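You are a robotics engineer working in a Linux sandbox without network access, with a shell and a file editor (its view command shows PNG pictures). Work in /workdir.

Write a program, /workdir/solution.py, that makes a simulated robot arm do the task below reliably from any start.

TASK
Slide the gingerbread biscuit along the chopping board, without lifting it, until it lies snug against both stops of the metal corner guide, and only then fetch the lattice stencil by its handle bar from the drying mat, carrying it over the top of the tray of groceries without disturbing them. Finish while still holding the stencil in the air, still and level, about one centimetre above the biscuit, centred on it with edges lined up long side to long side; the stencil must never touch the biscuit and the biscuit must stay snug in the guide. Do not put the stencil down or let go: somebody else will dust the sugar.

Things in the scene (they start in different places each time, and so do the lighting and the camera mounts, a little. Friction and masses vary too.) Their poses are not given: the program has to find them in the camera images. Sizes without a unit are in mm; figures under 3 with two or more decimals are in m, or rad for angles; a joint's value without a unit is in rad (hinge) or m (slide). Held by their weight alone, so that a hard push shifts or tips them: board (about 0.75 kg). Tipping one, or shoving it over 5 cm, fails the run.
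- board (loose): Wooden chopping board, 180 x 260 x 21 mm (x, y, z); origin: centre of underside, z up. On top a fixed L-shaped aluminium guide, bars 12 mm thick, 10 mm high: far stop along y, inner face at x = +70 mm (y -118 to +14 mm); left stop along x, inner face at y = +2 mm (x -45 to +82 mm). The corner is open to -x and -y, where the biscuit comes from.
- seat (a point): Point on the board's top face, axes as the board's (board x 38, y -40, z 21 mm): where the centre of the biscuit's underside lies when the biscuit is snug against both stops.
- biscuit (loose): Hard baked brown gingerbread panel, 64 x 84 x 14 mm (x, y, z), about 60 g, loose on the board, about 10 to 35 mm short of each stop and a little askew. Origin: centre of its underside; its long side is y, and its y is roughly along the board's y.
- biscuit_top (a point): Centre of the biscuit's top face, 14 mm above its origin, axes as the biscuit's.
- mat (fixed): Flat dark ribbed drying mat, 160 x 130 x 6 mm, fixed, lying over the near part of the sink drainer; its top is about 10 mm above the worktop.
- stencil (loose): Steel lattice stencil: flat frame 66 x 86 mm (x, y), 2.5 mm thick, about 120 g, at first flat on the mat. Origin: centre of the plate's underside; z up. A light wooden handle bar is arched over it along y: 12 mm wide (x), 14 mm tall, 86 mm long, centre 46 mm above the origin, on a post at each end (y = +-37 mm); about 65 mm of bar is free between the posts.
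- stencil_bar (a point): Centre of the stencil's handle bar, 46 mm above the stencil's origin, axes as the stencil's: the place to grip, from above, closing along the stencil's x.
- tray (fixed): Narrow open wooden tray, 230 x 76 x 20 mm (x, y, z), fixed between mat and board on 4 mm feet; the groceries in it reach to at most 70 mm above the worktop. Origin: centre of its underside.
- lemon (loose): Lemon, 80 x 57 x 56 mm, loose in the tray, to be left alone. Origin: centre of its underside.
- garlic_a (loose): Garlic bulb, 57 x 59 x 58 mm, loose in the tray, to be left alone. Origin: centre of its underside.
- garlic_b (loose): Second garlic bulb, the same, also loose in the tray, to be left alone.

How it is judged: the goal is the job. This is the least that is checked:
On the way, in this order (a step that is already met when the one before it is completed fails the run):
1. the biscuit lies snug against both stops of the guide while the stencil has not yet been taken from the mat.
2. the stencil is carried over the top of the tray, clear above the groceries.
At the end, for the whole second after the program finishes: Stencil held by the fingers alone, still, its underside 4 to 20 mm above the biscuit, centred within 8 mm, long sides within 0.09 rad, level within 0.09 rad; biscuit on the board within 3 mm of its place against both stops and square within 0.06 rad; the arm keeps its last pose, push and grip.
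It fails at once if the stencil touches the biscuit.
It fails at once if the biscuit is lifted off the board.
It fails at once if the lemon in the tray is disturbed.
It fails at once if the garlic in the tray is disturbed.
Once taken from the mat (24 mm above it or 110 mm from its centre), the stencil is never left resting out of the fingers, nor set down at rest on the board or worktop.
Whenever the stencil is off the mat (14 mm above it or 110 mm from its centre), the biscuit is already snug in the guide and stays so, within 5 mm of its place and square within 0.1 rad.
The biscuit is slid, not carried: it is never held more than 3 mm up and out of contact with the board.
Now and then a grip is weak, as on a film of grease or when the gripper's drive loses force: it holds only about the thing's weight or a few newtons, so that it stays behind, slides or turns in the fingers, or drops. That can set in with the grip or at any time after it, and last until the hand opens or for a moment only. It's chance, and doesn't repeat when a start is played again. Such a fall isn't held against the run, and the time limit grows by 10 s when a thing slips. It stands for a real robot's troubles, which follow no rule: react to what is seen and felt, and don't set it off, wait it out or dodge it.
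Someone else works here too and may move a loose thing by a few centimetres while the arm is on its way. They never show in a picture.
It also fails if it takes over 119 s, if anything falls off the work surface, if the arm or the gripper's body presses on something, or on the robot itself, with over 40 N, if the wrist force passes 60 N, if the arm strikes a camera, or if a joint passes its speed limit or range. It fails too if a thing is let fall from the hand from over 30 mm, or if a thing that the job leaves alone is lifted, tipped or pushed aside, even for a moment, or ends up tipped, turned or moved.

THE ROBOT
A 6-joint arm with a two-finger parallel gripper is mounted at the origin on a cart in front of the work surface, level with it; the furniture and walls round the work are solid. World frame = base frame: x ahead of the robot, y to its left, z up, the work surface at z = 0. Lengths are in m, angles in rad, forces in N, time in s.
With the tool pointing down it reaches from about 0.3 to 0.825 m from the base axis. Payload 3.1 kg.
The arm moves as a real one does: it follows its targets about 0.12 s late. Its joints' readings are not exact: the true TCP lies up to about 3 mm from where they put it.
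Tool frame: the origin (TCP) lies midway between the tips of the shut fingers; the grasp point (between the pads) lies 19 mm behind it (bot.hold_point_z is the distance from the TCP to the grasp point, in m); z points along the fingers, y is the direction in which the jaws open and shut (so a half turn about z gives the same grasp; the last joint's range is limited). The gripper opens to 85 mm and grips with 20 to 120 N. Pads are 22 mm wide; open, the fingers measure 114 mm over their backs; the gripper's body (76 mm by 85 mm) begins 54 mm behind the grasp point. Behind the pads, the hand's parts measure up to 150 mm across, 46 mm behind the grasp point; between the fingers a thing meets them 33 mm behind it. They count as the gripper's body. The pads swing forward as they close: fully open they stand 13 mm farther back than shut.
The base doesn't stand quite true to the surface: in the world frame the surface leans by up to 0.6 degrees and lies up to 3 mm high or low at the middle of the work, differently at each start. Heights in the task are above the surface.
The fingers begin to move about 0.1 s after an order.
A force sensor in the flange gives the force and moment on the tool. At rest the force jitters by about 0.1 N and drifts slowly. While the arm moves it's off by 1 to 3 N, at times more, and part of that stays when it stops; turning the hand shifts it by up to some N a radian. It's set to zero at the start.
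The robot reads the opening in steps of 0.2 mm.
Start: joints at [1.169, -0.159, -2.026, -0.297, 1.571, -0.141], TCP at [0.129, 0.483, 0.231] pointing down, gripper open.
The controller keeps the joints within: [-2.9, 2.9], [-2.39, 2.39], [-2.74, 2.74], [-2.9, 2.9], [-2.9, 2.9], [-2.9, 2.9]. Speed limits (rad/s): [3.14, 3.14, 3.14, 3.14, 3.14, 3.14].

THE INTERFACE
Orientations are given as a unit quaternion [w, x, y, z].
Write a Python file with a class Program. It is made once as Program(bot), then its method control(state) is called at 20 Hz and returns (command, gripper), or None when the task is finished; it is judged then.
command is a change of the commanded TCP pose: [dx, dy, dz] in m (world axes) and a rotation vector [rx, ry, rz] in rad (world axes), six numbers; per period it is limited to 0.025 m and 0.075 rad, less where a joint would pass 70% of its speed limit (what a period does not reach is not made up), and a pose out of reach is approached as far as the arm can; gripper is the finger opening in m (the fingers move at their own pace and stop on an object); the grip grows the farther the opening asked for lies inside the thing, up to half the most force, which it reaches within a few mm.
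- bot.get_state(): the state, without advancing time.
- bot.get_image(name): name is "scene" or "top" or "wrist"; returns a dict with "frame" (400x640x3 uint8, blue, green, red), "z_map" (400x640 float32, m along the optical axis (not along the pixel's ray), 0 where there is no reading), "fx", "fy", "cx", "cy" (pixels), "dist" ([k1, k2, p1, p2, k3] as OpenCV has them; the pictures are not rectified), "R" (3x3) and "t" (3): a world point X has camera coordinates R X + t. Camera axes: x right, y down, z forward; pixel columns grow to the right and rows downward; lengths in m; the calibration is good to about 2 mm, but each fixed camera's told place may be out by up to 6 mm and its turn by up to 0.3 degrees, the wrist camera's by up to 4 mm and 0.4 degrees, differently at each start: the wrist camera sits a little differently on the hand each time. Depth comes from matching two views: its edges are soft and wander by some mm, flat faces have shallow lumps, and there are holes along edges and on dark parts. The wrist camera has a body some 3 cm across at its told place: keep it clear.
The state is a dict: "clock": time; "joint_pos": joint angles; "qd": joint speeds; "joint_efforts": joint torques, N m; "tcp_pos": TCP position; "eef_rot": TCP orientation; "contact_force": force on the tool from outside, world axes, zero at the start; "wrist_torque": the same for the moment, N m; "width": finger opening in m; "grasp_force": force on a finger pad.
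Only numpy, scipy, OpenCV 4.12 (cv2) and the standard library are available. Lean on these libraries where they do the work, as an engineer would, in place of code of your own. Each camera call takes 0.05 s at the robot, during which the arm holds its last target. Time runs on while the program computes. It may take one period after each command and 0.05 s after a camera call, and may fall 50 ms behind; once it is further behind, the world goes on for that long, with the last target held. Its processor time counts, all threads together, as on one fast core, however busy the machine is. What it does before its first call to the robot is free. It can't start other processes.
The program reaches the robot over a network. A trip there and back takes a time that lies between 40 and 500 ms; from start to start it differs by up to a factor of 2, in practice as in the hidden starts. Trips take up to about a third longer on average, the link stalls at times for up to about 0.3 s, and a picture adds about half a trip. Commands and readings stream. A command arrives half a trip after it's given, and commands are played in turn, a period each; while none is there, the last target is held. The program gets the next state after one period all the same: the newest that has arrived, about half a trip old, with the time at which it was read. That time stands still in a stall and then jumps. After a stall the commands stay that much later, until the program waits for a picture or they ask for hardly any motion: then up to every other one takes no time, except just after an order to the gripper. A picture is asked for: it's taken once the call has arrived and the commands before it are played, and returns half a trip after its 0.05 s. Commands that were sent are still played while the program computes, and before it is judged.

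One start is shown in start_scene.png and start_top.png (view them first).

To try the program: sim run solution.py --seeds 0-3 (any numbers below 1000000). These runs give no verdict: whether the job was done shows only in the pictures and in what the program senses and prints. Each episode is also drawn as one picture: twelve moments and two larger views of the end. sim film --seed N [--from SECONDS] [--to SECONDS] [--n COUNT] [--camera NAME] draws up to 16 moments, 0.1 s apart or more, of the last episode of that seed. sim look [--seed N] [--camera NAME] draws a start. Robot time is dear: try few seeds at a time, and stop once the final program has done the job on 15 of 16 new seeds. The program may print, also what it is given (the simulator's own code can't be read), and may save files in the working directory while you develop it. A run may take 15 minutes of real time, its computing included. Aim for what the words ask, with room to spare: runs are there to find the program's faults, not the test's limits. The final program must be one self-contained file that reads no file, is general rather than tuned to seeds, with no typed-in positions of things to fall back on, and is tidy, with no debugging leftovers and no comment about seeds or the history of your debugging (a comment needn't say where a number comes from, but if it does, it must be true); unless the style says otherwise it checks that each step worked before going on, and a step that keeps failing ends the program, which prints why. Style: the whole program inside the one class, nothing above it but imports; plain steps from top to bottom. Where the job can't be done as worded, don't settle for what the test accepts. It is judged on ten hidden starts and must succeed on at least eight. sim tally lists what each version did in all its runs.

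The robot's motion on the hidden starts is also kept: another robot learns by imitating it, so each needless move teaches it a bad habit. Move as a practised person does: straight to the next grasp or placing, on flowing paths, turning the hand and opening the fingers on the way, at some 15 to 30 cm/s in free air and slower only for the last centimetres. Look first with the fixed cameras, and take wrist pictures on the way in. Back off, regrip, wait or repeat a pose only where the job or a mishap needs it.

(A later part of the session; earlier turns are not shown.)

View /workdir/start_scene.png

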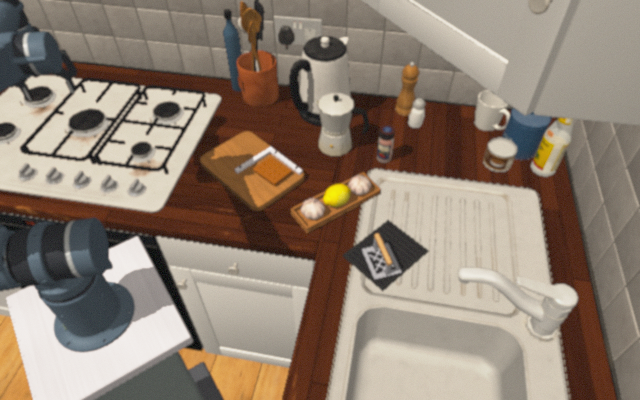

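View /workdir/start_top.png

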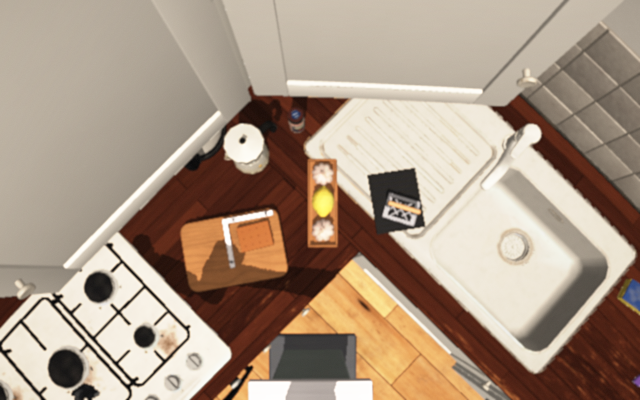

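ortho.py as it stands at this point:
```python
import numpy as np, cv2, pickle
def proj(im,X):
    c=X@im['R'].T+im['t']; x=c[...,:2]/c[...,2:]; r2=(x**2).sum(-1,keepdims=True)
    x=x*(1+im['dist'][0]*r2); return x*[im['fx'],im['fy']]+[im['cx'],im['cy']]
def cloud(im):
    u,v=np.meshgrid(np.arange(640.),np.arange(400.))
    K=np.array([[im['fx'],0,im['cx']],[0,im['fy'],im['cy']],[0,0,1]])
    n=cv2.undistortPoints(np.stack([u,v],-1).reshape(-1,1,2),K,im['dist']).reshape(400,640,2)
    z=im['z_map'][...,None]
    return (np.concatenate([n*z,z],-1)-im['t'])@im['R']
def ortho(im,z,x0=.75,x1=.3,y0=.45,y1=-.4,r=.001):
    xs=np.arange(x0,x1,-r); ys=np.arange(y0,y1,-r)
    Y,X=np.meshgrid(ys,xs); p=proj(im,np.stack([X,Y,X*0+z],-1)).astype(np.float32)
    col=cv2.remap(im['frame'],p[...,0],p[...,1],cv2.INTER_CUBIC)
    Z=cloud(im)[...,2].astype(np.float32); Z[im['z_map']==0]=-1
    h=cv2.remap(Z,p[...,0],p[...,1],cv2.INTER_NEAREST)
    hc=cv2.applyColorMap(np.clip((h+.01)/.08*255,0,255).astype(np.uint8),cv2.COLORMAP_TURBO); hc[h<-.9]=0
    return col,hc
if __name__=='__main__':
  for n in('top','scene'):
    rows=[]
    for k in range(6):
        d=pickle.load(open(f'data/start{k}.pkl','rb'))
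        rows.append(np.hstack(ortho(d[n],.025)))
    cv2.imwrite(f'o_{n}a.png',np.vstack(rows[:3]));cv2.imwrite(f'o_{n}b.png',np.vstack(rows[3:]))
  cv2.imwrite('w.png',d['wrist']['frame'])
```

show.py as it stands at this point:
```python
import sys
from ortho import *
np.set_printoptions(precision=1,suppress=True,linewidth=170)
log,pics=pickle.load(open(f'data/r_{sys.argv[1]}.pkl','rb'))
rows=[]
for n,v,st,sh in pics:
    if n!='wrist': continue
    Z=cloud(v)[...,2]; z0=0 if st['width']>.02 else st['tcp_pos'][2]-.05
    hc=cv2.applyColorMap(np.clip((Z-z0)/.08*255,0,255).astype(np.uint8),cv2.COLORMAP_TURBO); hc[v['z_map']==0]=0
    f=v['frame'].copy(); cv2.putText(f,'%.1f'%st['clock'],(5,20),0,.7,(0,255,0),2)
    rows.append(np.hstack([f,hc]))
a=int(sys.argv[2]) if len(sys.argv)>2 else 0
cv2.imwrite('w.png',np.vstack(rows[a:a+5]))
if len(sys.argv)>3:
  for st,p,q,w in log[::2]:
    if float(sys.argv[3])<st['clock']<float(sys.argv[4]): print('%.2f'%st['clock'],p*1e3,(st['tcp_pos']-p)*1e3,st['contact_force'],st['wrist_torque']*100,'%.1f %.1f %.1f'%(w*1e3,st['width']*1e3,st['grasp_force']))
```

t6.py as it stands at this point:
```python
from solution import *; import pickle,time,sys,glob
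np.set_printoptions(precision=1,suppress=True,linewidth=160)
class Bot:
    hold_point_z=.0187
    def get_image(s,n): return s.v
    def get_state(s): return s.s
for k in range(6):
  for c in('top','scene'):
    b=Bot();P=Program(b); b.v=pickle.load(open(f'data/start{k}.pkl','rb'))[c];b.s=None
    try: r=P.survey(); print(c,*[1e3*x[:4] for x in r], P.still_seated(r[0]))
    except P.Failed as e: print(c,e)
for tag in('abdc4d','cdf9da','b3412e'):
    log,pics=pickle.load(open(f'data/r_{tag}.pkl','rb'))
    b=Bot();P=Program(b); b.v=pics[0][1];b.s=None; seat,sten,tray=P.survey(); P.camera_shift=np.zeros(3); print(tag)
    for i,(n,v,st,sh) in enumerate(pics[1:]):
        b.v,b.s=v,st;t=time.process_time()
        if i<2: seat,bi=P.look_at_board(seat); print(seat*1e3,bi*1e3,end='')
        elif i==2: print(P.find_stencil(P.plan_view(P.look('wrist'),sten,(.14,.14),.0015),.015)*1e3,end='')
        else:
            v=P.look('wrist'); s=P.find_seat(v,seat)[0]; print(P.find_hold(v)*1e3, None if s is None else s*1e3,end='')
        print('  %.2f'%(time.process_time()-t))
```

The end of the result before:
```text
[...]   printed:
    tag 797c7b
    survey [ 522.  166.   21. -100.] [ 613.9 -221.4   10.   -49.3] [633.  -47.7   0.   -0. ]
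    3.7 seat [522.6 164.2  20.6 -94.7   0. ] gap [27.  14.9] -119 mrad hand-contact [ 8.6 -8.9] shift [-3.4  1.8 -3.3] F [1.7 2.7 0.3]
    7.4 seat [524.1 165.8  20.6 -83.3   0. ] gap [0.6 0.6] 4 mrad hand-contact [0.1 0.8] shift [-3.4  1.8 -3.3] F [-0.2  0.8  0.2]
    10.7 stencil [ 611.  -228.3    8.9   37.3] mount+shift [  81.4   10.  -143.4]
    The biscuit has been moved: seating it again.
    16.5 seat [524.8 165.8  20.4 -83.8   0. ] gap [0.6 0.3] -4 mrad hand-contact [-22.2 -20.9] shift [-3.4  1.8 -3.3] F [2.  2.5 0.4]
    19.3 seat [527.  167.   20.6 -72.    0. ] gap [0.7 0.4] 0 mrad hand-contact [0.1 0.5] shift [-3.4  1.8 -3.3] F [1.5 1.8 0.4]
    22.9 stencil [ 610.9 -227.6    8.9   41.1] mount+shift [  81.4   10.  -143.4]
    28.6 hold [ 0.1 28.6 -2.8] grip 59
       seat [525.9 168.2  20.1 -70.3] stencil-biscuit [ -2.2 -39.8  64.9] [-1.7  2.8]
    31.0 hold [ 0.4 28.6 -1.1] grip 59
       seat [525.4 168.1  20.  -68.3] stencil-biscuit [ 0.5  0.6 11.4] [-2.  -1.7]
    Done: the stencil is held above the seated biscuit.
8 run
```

```bash
cd /workdir; cat > t8.py <<'E'
exec(open('t6.py').read().split('for k in')[0])
from ortho import ortho
out=[]
for tag in '797c7b ff671a f2a78c a2351c 6dc3c8 7b4a59 9c0b5c 9809a1'.split():
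    log,pics=pickle.load(open(f'data/r_{tag}.pkl','rb'))
    b=Bot();P=Program(b); b.v=pics[0][1];b.s=None; seat,sten,tray=P.survey()
    b.v=pics[4][1]; assert pics[4][0]=='top'
    plan = P.plan_view(P.look("top"), seat, (0.18, 0.18), 0.003)
    rough = P.find_guide(plan, seat[3] + np.arange(-0.3, 0.31, 0.05))
    if rough is not None:
        board = plan["wood"] & ~plan["metal"] & (plan["height"] > 0.003)
        bi = P.find_biscuit(plan, rough, np.median(plan["height"][board])); print(tag,rough*1e3,None if bi is None else bi*1e3)
    else: print(tag,'no guide')
    out.append(np.vstack(ortho(b.v,.03,seat[0]+.12,seat[0]-.12,seat[1]+.11,seat[1]-.11))[:480,:220])
cv2.imwrite('w.png',np.hstack(out))
E
python3 t8.py
```

View /workdir/w.png

```text
797c7b [ 525.  169.    0. -100.    0.] [ 522.   166.    10.6 -100.     0. ]
ff671a [ 490.  174.    0. -100.    0.] [ 490.   174.    18.5 -100.     0. ]
f2a78c [ 474.  142.    0. -200.    0.] [ 474.   142.    17.7 -200.     0. ]
a2351c [ 522.  134.    0. -150.    0.] [ 519.   134.    20.2 -150.     0. ]
6dc3c8 [534. 146.   0. 100.   0.] [534.  146.   28.2 100.    0. ]
7b4a59 [ 498.  154.    0. -200.    0.] [ 495.  151.   24. -200.    0.]
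9c0b5c [ 510.  169.    0. -100.    0.] [ 507.   166.    17.2 -100.     0. ]
9809a1 [506. 141.   0.  -0.   0.] [ 506.   141.    19.9 -100.     0. ]
```

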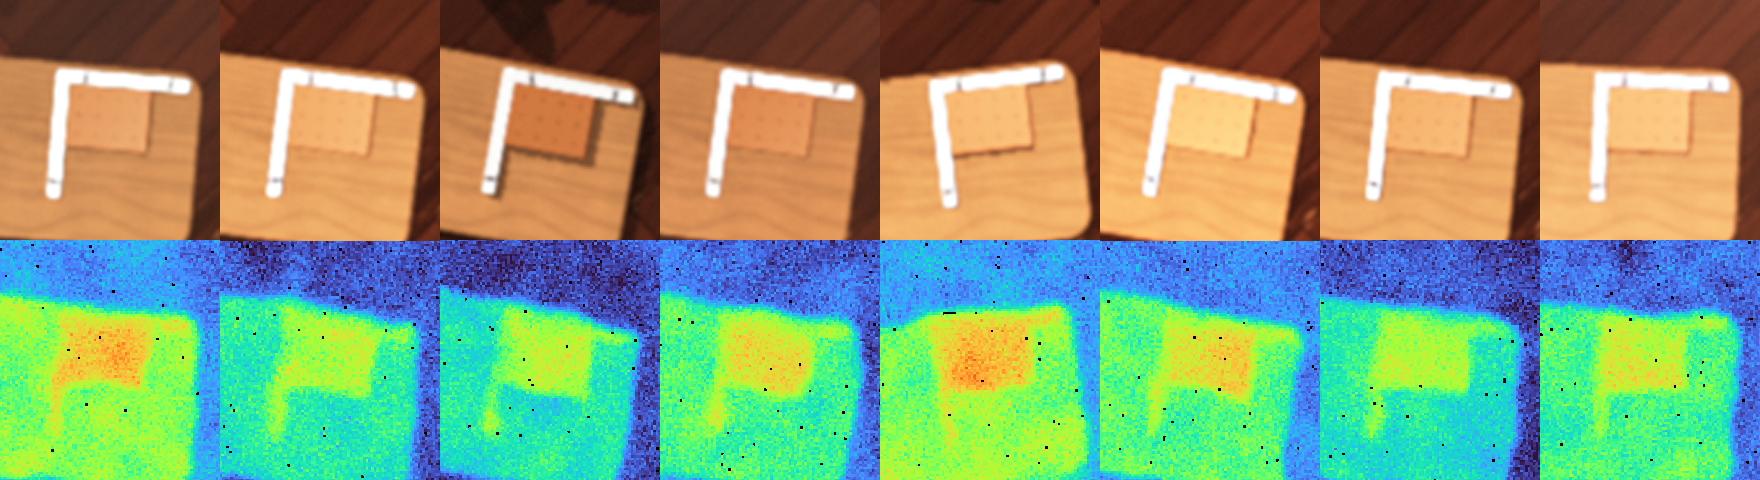

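```bash
cd /workdir; python3 - <<'E'
s=open('solution.py').read()
def rep(a,b):
    global s
    assert s.count(a)==1,a
    s=s.replace(a,b)
rep('''        board = plan["wood"] & ~plan["metal"] & (plan["height"] > 0.003)
        biscuit = self.find_biscuit(plan, rough, np.median(plan["height"][board]))
''','''        bare_board = self.turned(np.mgrid[-0.11:0.03:0.005, 0.065:0.1:0.005].reshape(2, -1).T, rough[3]) + rough[:2]
        heights = map_coordinates(plan["height"], (bare_board - plan["origin"]).T / plan["cell"], order=0, mode="nearest")
        biscuit = self.find_biscuit(plan, rough, np.median(heights))
''')
open('solution.py','w').write(s)
E
cat > t9.py <<'E'
exec(open('t6.py').read().split('for k in')[0])
m=Program.match
def mm(s,*a):
    r=m(s,*a); print('%.3f'%r[1],end=' '); return r
Program.match=mm
for f in sorted(glob.glob('data/r_*.pkl')):
    log,pics=pickle.load(open(f,'rb'))
    b=Bot();P=Program(b); b.v=pics[0][1];b.s=None; print(f,end=' '); seat,sten,tray=P.survey()
    print('| start',P.still_seated(seat),end=' | ')
    for n,v,st,_ in pics[1:]:
        if n=='top': b.v=v; print(P.still_seated(seat),end=' ')
    P.camera_shift=np.zeros(3); print('| wrist',end=' ')
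    for n,b.v,b.s,_ in pics[1:]:
        if n=='wrist' and b.s['tcp_pos'][1]>0:
            if b.s['width']>.02: P.look_at_board(seat)
            else: P.find_seat(P.look('wrist'),seat)
    print()
E
OMP_NUM_THREADS=1 python3 t9.py
```

```text
data/r_0dcd49.pkl 1.784 0.028 1.880 0.640 | start False | 1.852 0.718 True | wrist 1.651 0.731 1.650 0.708 1.421 1.283 
data/r_123949.pkl 1.849 0.028 1.742 0.684 | start False | 1.766 0.721 True | wrist 1.697 0.731 1.704 0.734 1.430 1.317 
data/r_2cfa45.pkl 1.837 0.027 1.822 0.626 | start False | 1.824 0.717 True | wrist 1.793 0.727 1.723 0.705 1.470 1.263 
data/r_6052ba.pkl 1.838 0.030 1.789 0.691 | start False | 1.794 0.743 True | wrist 1.656 0.716 1.672 0.728 1.457 1.336 
data/r_6dc3c8.pkl 1.848 0.026 1.836 0.614 | start False | 1.818 0.783 True | wrist 1.815 0.690 1.676 0.700 1.432 1.326 
data/r_797c7b.pkl 1.854 0.027 1.804 0.678 | start False | 1.837 0.709 True 1.817 0.768 True | wrist 1.769 0.694 1.668 0.696 1.727 0.783 1.681 0.701 1.447 1.310 
data/r_7b4a59.pkl 1.822 0.027 1.816 0.637 | start False | 1.823 0.752 True | wrist 1.739 0.706 1.663 0.718 1.491 1.343 
data/r_9809a1.pkl 1.893 0.030 1.839 0.645 | start False | 1.800 0.675 True | wrist 1.733 0.706 1.696 0.697 1.428 1.378 
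data/r_9c0b5c.pkl 1.854 0.030 1.831 0.715 | start False | 1.840 0.757 True | wrist 1.774 0.714 1.741 0.732 1.457 1.321 
data/r_a2351c.pkl 1.870 0.029 1.838 0.688 | start False | 1.824 0.762 True | wrist 1.769 0.710 1.673 0.706 1.452 1.298 
data/r_abdc4d.pkl 1.862 0.028 1.854 0.685 | start False | | wrist 1.789 0.704 1.721 0.717 1.095 1.290 
data/r_b3412e.pkl 1.837 0.027 1.822 0.626 | start False | | wrist 1.813 0.719 1.741 0.722 1.223 1.277 
data/r_cdf9da.pkl 1.811 0.029 1.778 0.697 | start False | | wrist 1.802 0.693 1.754 0.716 1.351 1.390 
data/r_f2a78c.pkl 1.852 0.030 1.819 0.616 | start False | 1.852 0.787 True | wrist 1.676 0.718 1.677 0.683 1.376 1.279 
data/r_ff671a.pkl 1.871 0.030 1.839 0.638 | start False | 1.816 0.727 True | wrist 1.748 0.708 1.680 0.718 1.406 1.336
```

```bash
cd /workdir; cat > fault.txt <<'E'
_Q=Program
class Program(_Q):
    k=0; n=0
    def survey(s):
        seat,st,tr=super().survey()
        if MODE=='moved': seat=seat+[.03,.025,0,.1,0]; st=st+[-.03,.025,0,-.2,0]
        if MODE=='creep': seat=seat+[-.03,-.03,0,-.1,0]; st=st+[.03,-.025,0,.2,0]
        return seat,st,tr
    def control(s,st):
        r=super().control(st)
        if r and s.opening==0 and s.holding() and s.k==0:
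            if MODE=='moved' and s.target[2]>.058 or MODE=='drop' and s.target[1]>.05 or MODE=='drop2' and s.target[1]>-.17: s.k=1
        if r and 0<s.k<5: s.k+=1; return r[0],.02
        return r
    def find_hold(s,v):
        r=super().find_hold(v); s.n+=1
        if MODE=='creep' and s.n<3: r=r+[0,.0045*s.n,0]
        return r
E
for m in moved drop drop2 creep; do { cat solution.py wrap.txt; echo "MODE='$m'"; cat fault.txt; } > f_$m.py; done
sim run f_moved.py --seeds 14; sim run f_drop.py --seeds 15; sim run f_creep.py --seeds 16; sim run f_drop2.py --seeds 17
```

```text
seed 14: ran (26.12 s, 0.37 s of it while the program computed)
  peaks (forces smoothed over 0.04 s; joint_speed as a share of its limit): {'wrist_N': 5.08, 'joint_speed': 0.25}
  printed:
    tag a36528
    survey [522. 154.  21. 100.] [ 615.6 -227.4    4.4 -194.6] [608.8 -36.7   0.   -0. ]
    3.7 seat [529.1 149.   18.8 145.7   0. ] gap [19.2 21.5] 49 mrad hand-contact [26.4 22.8] shift [-4.8  0.4 -2.9] F [-0.3  0.  -0.2]
    7.2 seat [530.2 150.1  18.6 152.4   0. ] gap [ 0.2 -0.3] -4 mrad hand-contact [0.2 0.3] shift [-4.8  0.4 -2.9] F [-1.4 -1.2 -0.6]
    10.4 stencil None mount+shift [  81.4    9.9 -143.5]
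    12.6 stencil [ 618.6 -222.    10.9 -217.9] mount+shift [  81.4    9.9 -143.5]
    The stencil is not in the fingers: fetching it again.
    16.9 stencil [ 612.1 -227.7   10.7 -313.4] mount+shift [  81.4    9.9 -143.5]
    22.4 hold [-0.1 28.6  2.7] grip 58
       seat [529.3 151.2  18.6 154.9] stencil-biscuit [  6.9 -39.7  66.8] [-2.5 -2.7]
    24.6 hold [-0.2 28.7  0.4] grip 58
       seat [529.  151.3  18.4 149.8] stencil-biscuit [ 0.1  0.2 11.4] [5.2 2.4]
    Done: the stencil is held above the seated biscuit.
seed 14 drawn, picture: /workdir/pics/film_29_14.png
1 run
seed 15: ran (26.68 s, 0.44 s of it while the program computed)
  peaks (forces smoothed over 0.04 s; joint_speed as a share of its limit): {'wrist_N': 3.62, 'joint_speed': 0.36}
  printed:
    tag 233dea
    survey [ 506.  162.   21. -200.] [ 607.7 -205.9    3.4  516.9] [621.9 -47.    0.  100. ]
    3.4 seat [ 509.9  158.7   18.8 -184.3    0. ] gap [19.8 28.7] -31 mrad hand-contact [-6.8  7.7] shift [-2.6 -3.9 -4.4] F [ 1.4 -2.1 -0.4]
    6.9 seat [ 511.5  159.5   18.7 -178.3    0. ] gap [ 0.4 -0.4] 1 mrad hand-contact [ 0.2 -0.1] shift [-2.6 -3.9 -4.4] F [ 0.6 -3.1 -0.1]
    10.9 stencil [ 608.7 -210.     6.6  525.2] mount+shift [  81.3   10.  -143.1]
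    The stencil is not in the fingers: fetching it again.
    17.0 stencil [ 499.7   24.6    9.5 -238.1] mount+shift [  81.3   10.  -143.1]
    21.3 hold [   6.3   29.2 -261. ] grip 59
       seat [ 511.   160.4   18.8 -172.1] stencil-biscuit [ -7.5 -41.5  64.7] [ -6.2 261. ]
    The stencil has shifted in the fingers: checking that it has stopped.
    23.4 hold [   6.1   29.  -246.3] grip 59
       seat [ 510.2  160.9   18.7 -172.6] stencil-biscuit [ 0.9 -0.  36.8] [  0.5 -14.6]
    25.2 hold [   6.4   29.  -248.1] grip 59
       seat [ 510.3  160.9   18.5 -173.4] stencil-biscuit [-0.2  0.3 11.5] [0.8 1.8]
    Done: the stencil is held above the seated biscuit.
seed 15 drawn, picture: /workdir/pics/film_30_15.png
1 run
seed 16: ran (31.52 s, 0.42 s of it while the program computed)
  peaks (forces smoothed over 0.04 s; joint_speed as a share of its limit): {'wrist_N': 4.13, 'joint_speed': 0.36}
  printed:
    tag 7f0e10
    survey [502. 142.  21.  -0.] [ 571.9 -230.9    6.1  558.5] [636.9 -59.4   0.   -0. ]
    3.5 seat [509.3 142.5  22.9 -65.5   0. ] gap [19.5 30.9] 91 mrad hand-contact [-44.2 -17.5] shift [-4.3 -1.1 -3.7] F [-3.9  0.9 -0.4]
    7.0 seat [509.7 143.5  22.6 -59.4   0. ] gap [ 0.2 -0.4] -3 mrad hand-contact [1.1 0.2] shift [-4.3 -1.1 -3.7] F [-5.8 -0.3  0.6]
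    11.1 stencil [ 574.3 -225.9   14.3  564.9] mount+shift [  81.1    9.9 -143. ]
    16.6 hold [-1.6 28.9  7.7] grip 59
       seat [510.2 144.1  22.8 -56.6] stencil-biscuit [ -3.3 -39.4  57.8] [-2.8 -7.7]
    The stencil has shifted in the fingers: checking that it has stopped.
    18.8 hold [-1.6 28.8  9.8] grip 59
    The grip is weak: taking a new one.
    27.8 hold [ 1.5 28.8  7.8] grip 60
       seat [510.3 144.2  22.7 -52.4] stencil-biscuit [ -2.7 -36.3  62.2] [-4.2 -7.8]
    30.0 hold [ 1.8 28.8 12.3] grip 60
       seat [510.2 144.5  22.6 -60.1] stencil-biscuit [-0.   0.1 11.4] [ 7.7 -4.5]
    Done: the stencil is held above the seated biscuit.
seed 16 drawn, picture: /workdir/pics/film_31_16.png
1 run
seed 17: ran (25.42 s, 0.38 s of it while the program computed)
  peaks (forces smoothed over 0.04 s; joint_speed as a share of its limit): {'wrist_N': 25.25, 'joint_speed': 0.28}
  printed:
    tag 0290e4
    survey [ 514.  134.   21. -100.] [ 599.2 -243.2   -1.2 -422.9] [621.6 -39.6   0.   -0. ]
    3.7 seat [522.8 130.1  22.6 -52.7   0. ] gap [24.6 24.5] 28 mrad hand-contact [-9.3  8.2] shift [-0.8 -0.9 -4.1] F [ 2.3 -0.1  0.4]
    7.5 seat [524.3 131.   22.3 -49.5   0. ] gap [ 0.2 -0.4] 0 mrad hand-contact [ 0.1 -0.8] shift [-0.8 -0.9 -4.1] F [ 0.5 -2.  -0.2]
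    10.8 stencil [ 602.  -248.1    9.7 -427.2] mount+shift [  81.4   10.1 -143.6]
    The stencil is not in the fingers: fetching it again.
    16.3 stencil [ 539.9 -126.1   -0.1 -545.5] mount+shift [  81.4   10.1 -143.6]
    21.6 hold [-2.7 29.  36.6] grip 61
       seat [523.8 132.   22.3 -47.7] stencil-biscuit [ -1.4 -42.3  62.4] [ -1.8 -36.6]
    23.9 hold [-2.5 28.9 39.7] grip 61
       seat [524.  132.4  22.3 -47.9] stencil-biscuit [-0.3 -0.  11.5] [ 0.2 -3.1]
    Done: the stencil is held above the seated biscuit.
seed 17 drawn, picture: /workdir/pics/film_32_17.png
1 run
```

View /workdir/pics/film_30_15.png

```bash
cd /workdir; python3 show.py 0290e4 2 16 19.5; cp w.png h.png; python3 show.py a36528 2; python3 -c "
import cv2,numpy as np
a=cv2.imread('w.png');b=cv2.imread('h.png');cv2.imwrite('w.png',np.vstack([a[:400],b[400:800]]))"
```

View /workdir/w.png

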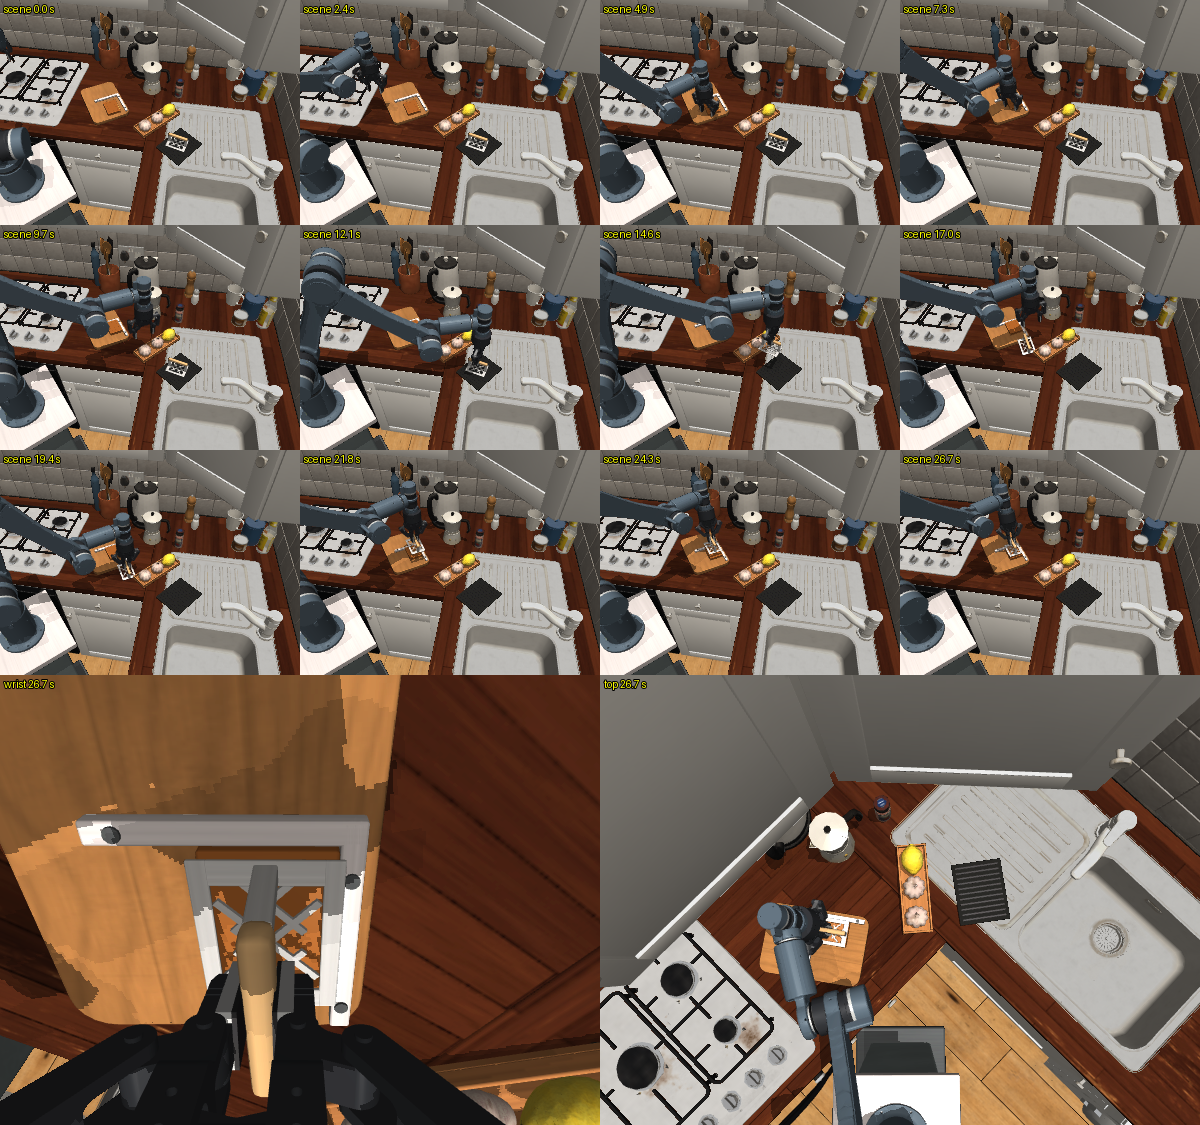

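```text
16.32 [ 592.1 -178.9  111.8] [-0.6 -1.6  0.5] [-0.   0.4  0.1] [-3.7 -0.6  0.6] 40.0 70.0 0.0
16.39 [ 590.3 -177.1  110.2] [ 1.3 -3.4  2.1] [-0.2  0.3  0.3] [-2.5 -1.1  1.4] 40.0 70.0 0.0
16.53 [ 585.8 -172.5  106.4] [ 6.  -7.8  5.9] [-0.5  0.3  0.1] [-2.5 -1.2  1.2] 40.0 70.0 0.0
16.62 [ 578.5 -165.2  100.2] [ 13.3 -15.1  12.1] [-0.2  0.4  0.2] [-2.3 -2.6  0. ] 40.0 70.0 0.0
16.72 [ 569.8 -156.3   92.7] [ 22.1 -23.9  19.6] [-0.3  0.4  0.3] [-2.9 -1.9  0.7] 40.0 70.0 0.0
16.86 [ 560.7 -147.2   85. ] [ 31.9 -32.3  27.7] [-0.8  0.1 -0.3] [-1.9 -0.4  0.7] 40.0 54.5 0.0
16.94 [ 552.2 -138.6   77.3] [ 40.8 -40.   35.4] [ 1.2 -0.   2.6] [-5.5 -3.8 -0.3] 40.0 41.8 0.0
17.00 [ 545.5 -131.7   69.5] [ 44.3 -44.1  38.8] [-0.3 -0.4  0.5] [-1.5 -0.1  0.5] 40.0 40.1 0.0
17.10 [ 541.5 -127.7   61.6] [ 41.9 -41.8  40.4] [ 0.5  0.4 -0.3] [-3.3 -0.4  1.4] 40.0 40.1 0.0
17.24 [ 540.1 -126.3   53.7] [ 33.7 -32.7  40.1] [0.6 0.3 0.3] [-0.8  0.2  0.3] 40.0 40.1 0.0
17.36 [ 539.9 -126.1   45.7] [ 25.7 -24.1  41. ] [0.8 0.2 0.6] [-2.7 -0.   1.9] 40.0 40.1 0.0
17.45 [ 539.9 -126.1   38.1] [ 18.4 -16.6  42.2] [ 1.2 -0.4 -0.4] [-2.7  2.1  2.5] 40.0 40.1 0.0
17.55 [ 539.9 -126.1   32.2] [10.9 -8.4 40.5] [ 0.8  1.2 -0.3] [-2.2  4.3  2. ] 40.0 40.1 0.0
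17.65 [ 539.9 -126.1   28.7] [ 6.2 -1.1 37.6] [ 0.1  0.9 -1.2] [-0.8  7.9  3.4] 40.0 40.1 0.0
17.74 [ 539.9 -126.1   27.4] [ 5.2  3.5 34.3] [1.2 0.3 1.2] [-5.6  4.9  4.2] 40.0 40.1 0.0
17.85 [ 539.9 -126.1   27.2] [ 2.8  3.6 25. ] [0.5 0.6 0.8] [-2.2  2.9  1.9] 40.0 40.1 0.0
17.93 [ 539.9 -126.1   27.2] [ 2.2  4.  18.5] [0.5 0.6 0.2] [-3.8  2.5  3.4] 0.0 40.1 0.0
18.01 [ 539.9 -126.1   27.2] [ 1.5  3.8 12.4] [1.8 0.4 0.3] [-0.5  2.8  2.5] 0.0 40.1 0.0
18.16 [ 539.9 -126.1   27.2] [0.6 1.9 4.2] [ 1.5 -0.6  0. ] [-3.3  3.6  3.2] 0.0 40.1 0.0
18.22 [ 539.9 -126.1   27.2] [0.4 1.4 2.4] [0.5 0.  0.1] [-3.7  2.7  2.6] 0.0 40.1 0.0
18.32 [ 539.9 -126.1   27.2] [0.2 0.7 0.9] [1.4 0.2 0.3] [-3.4  3.   4.2] 0.0 40.1 0.0
18.40 [ 539.9 -126.1   27.2] [0.2 0.4 0.6] [1.  0.2 0.5] [-3.4  3.2  3. ] 0.0 35.4 0.0
18.52 [ 539.9 -126.1   27.2] [0.1 0.2 0.5] [1.  0.5 0.4] [-2.7  2.4  4.2] 0.0 16.7 0.0
18.62 [ 539.9 -126.1   27.4] [0.2 0.  0.5] [1.5 0.5 4.1] [ -5.5 -10.5   3. ] 0.0 11.0 60.1
18.75 [ 539.9 -126.1   28.4] [ 0.2  0.  -0.5] [0.7 0.6 1.5] [-2.9  3.4  4. ] 0.0 11.0 59.6
18.84 [ 539.9 -126.1   31.3] [ 0.2  0.  -3.4] [0.8 0.2 1.2] [-2.7  2.1  2.1] 0.0 11.0 59.6
18.93 [ 539.9 -126.1   37.9] [  0.2   0.  -10. ] [0.7 0.2 1.4] [-3.2  2.6  3.7] 0.0 11.0 59.6
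19.06 [ 539.9 -126.1   49.2] [  0.2   0.  -21.3] [0.9 0.7 1.5] [-2.9  1.5  3.7] 0.0 11.0 59.6
19.12 [ 539.9 -126.1   64.6] [  0.2   0.  -36.7] [0.9 0.6 1.1] [-1.   0.1  3.6] 0.0 11.0 59.6
19.24 [ 539.9 -126.1   82.2] [  0.2   0.  -54.3] [0.9 0.4 1.3] [-1.2  0.   2.5] 0.0 11.0 59.6
19.34 [ 539.9 -126.   100.2] [ -0.1   0.  -72.2] [2.  0.4 3.1] [ -9.7 -20.5   3.6] 0.0 11.0 59.9
19.43 [ 541.  -124.8  116.8] [ -3.   -0.5 -88.3] [ 0.7  0.  -1.7] [0.3 5.6 3.7] 0.0 11.0 59.3
```

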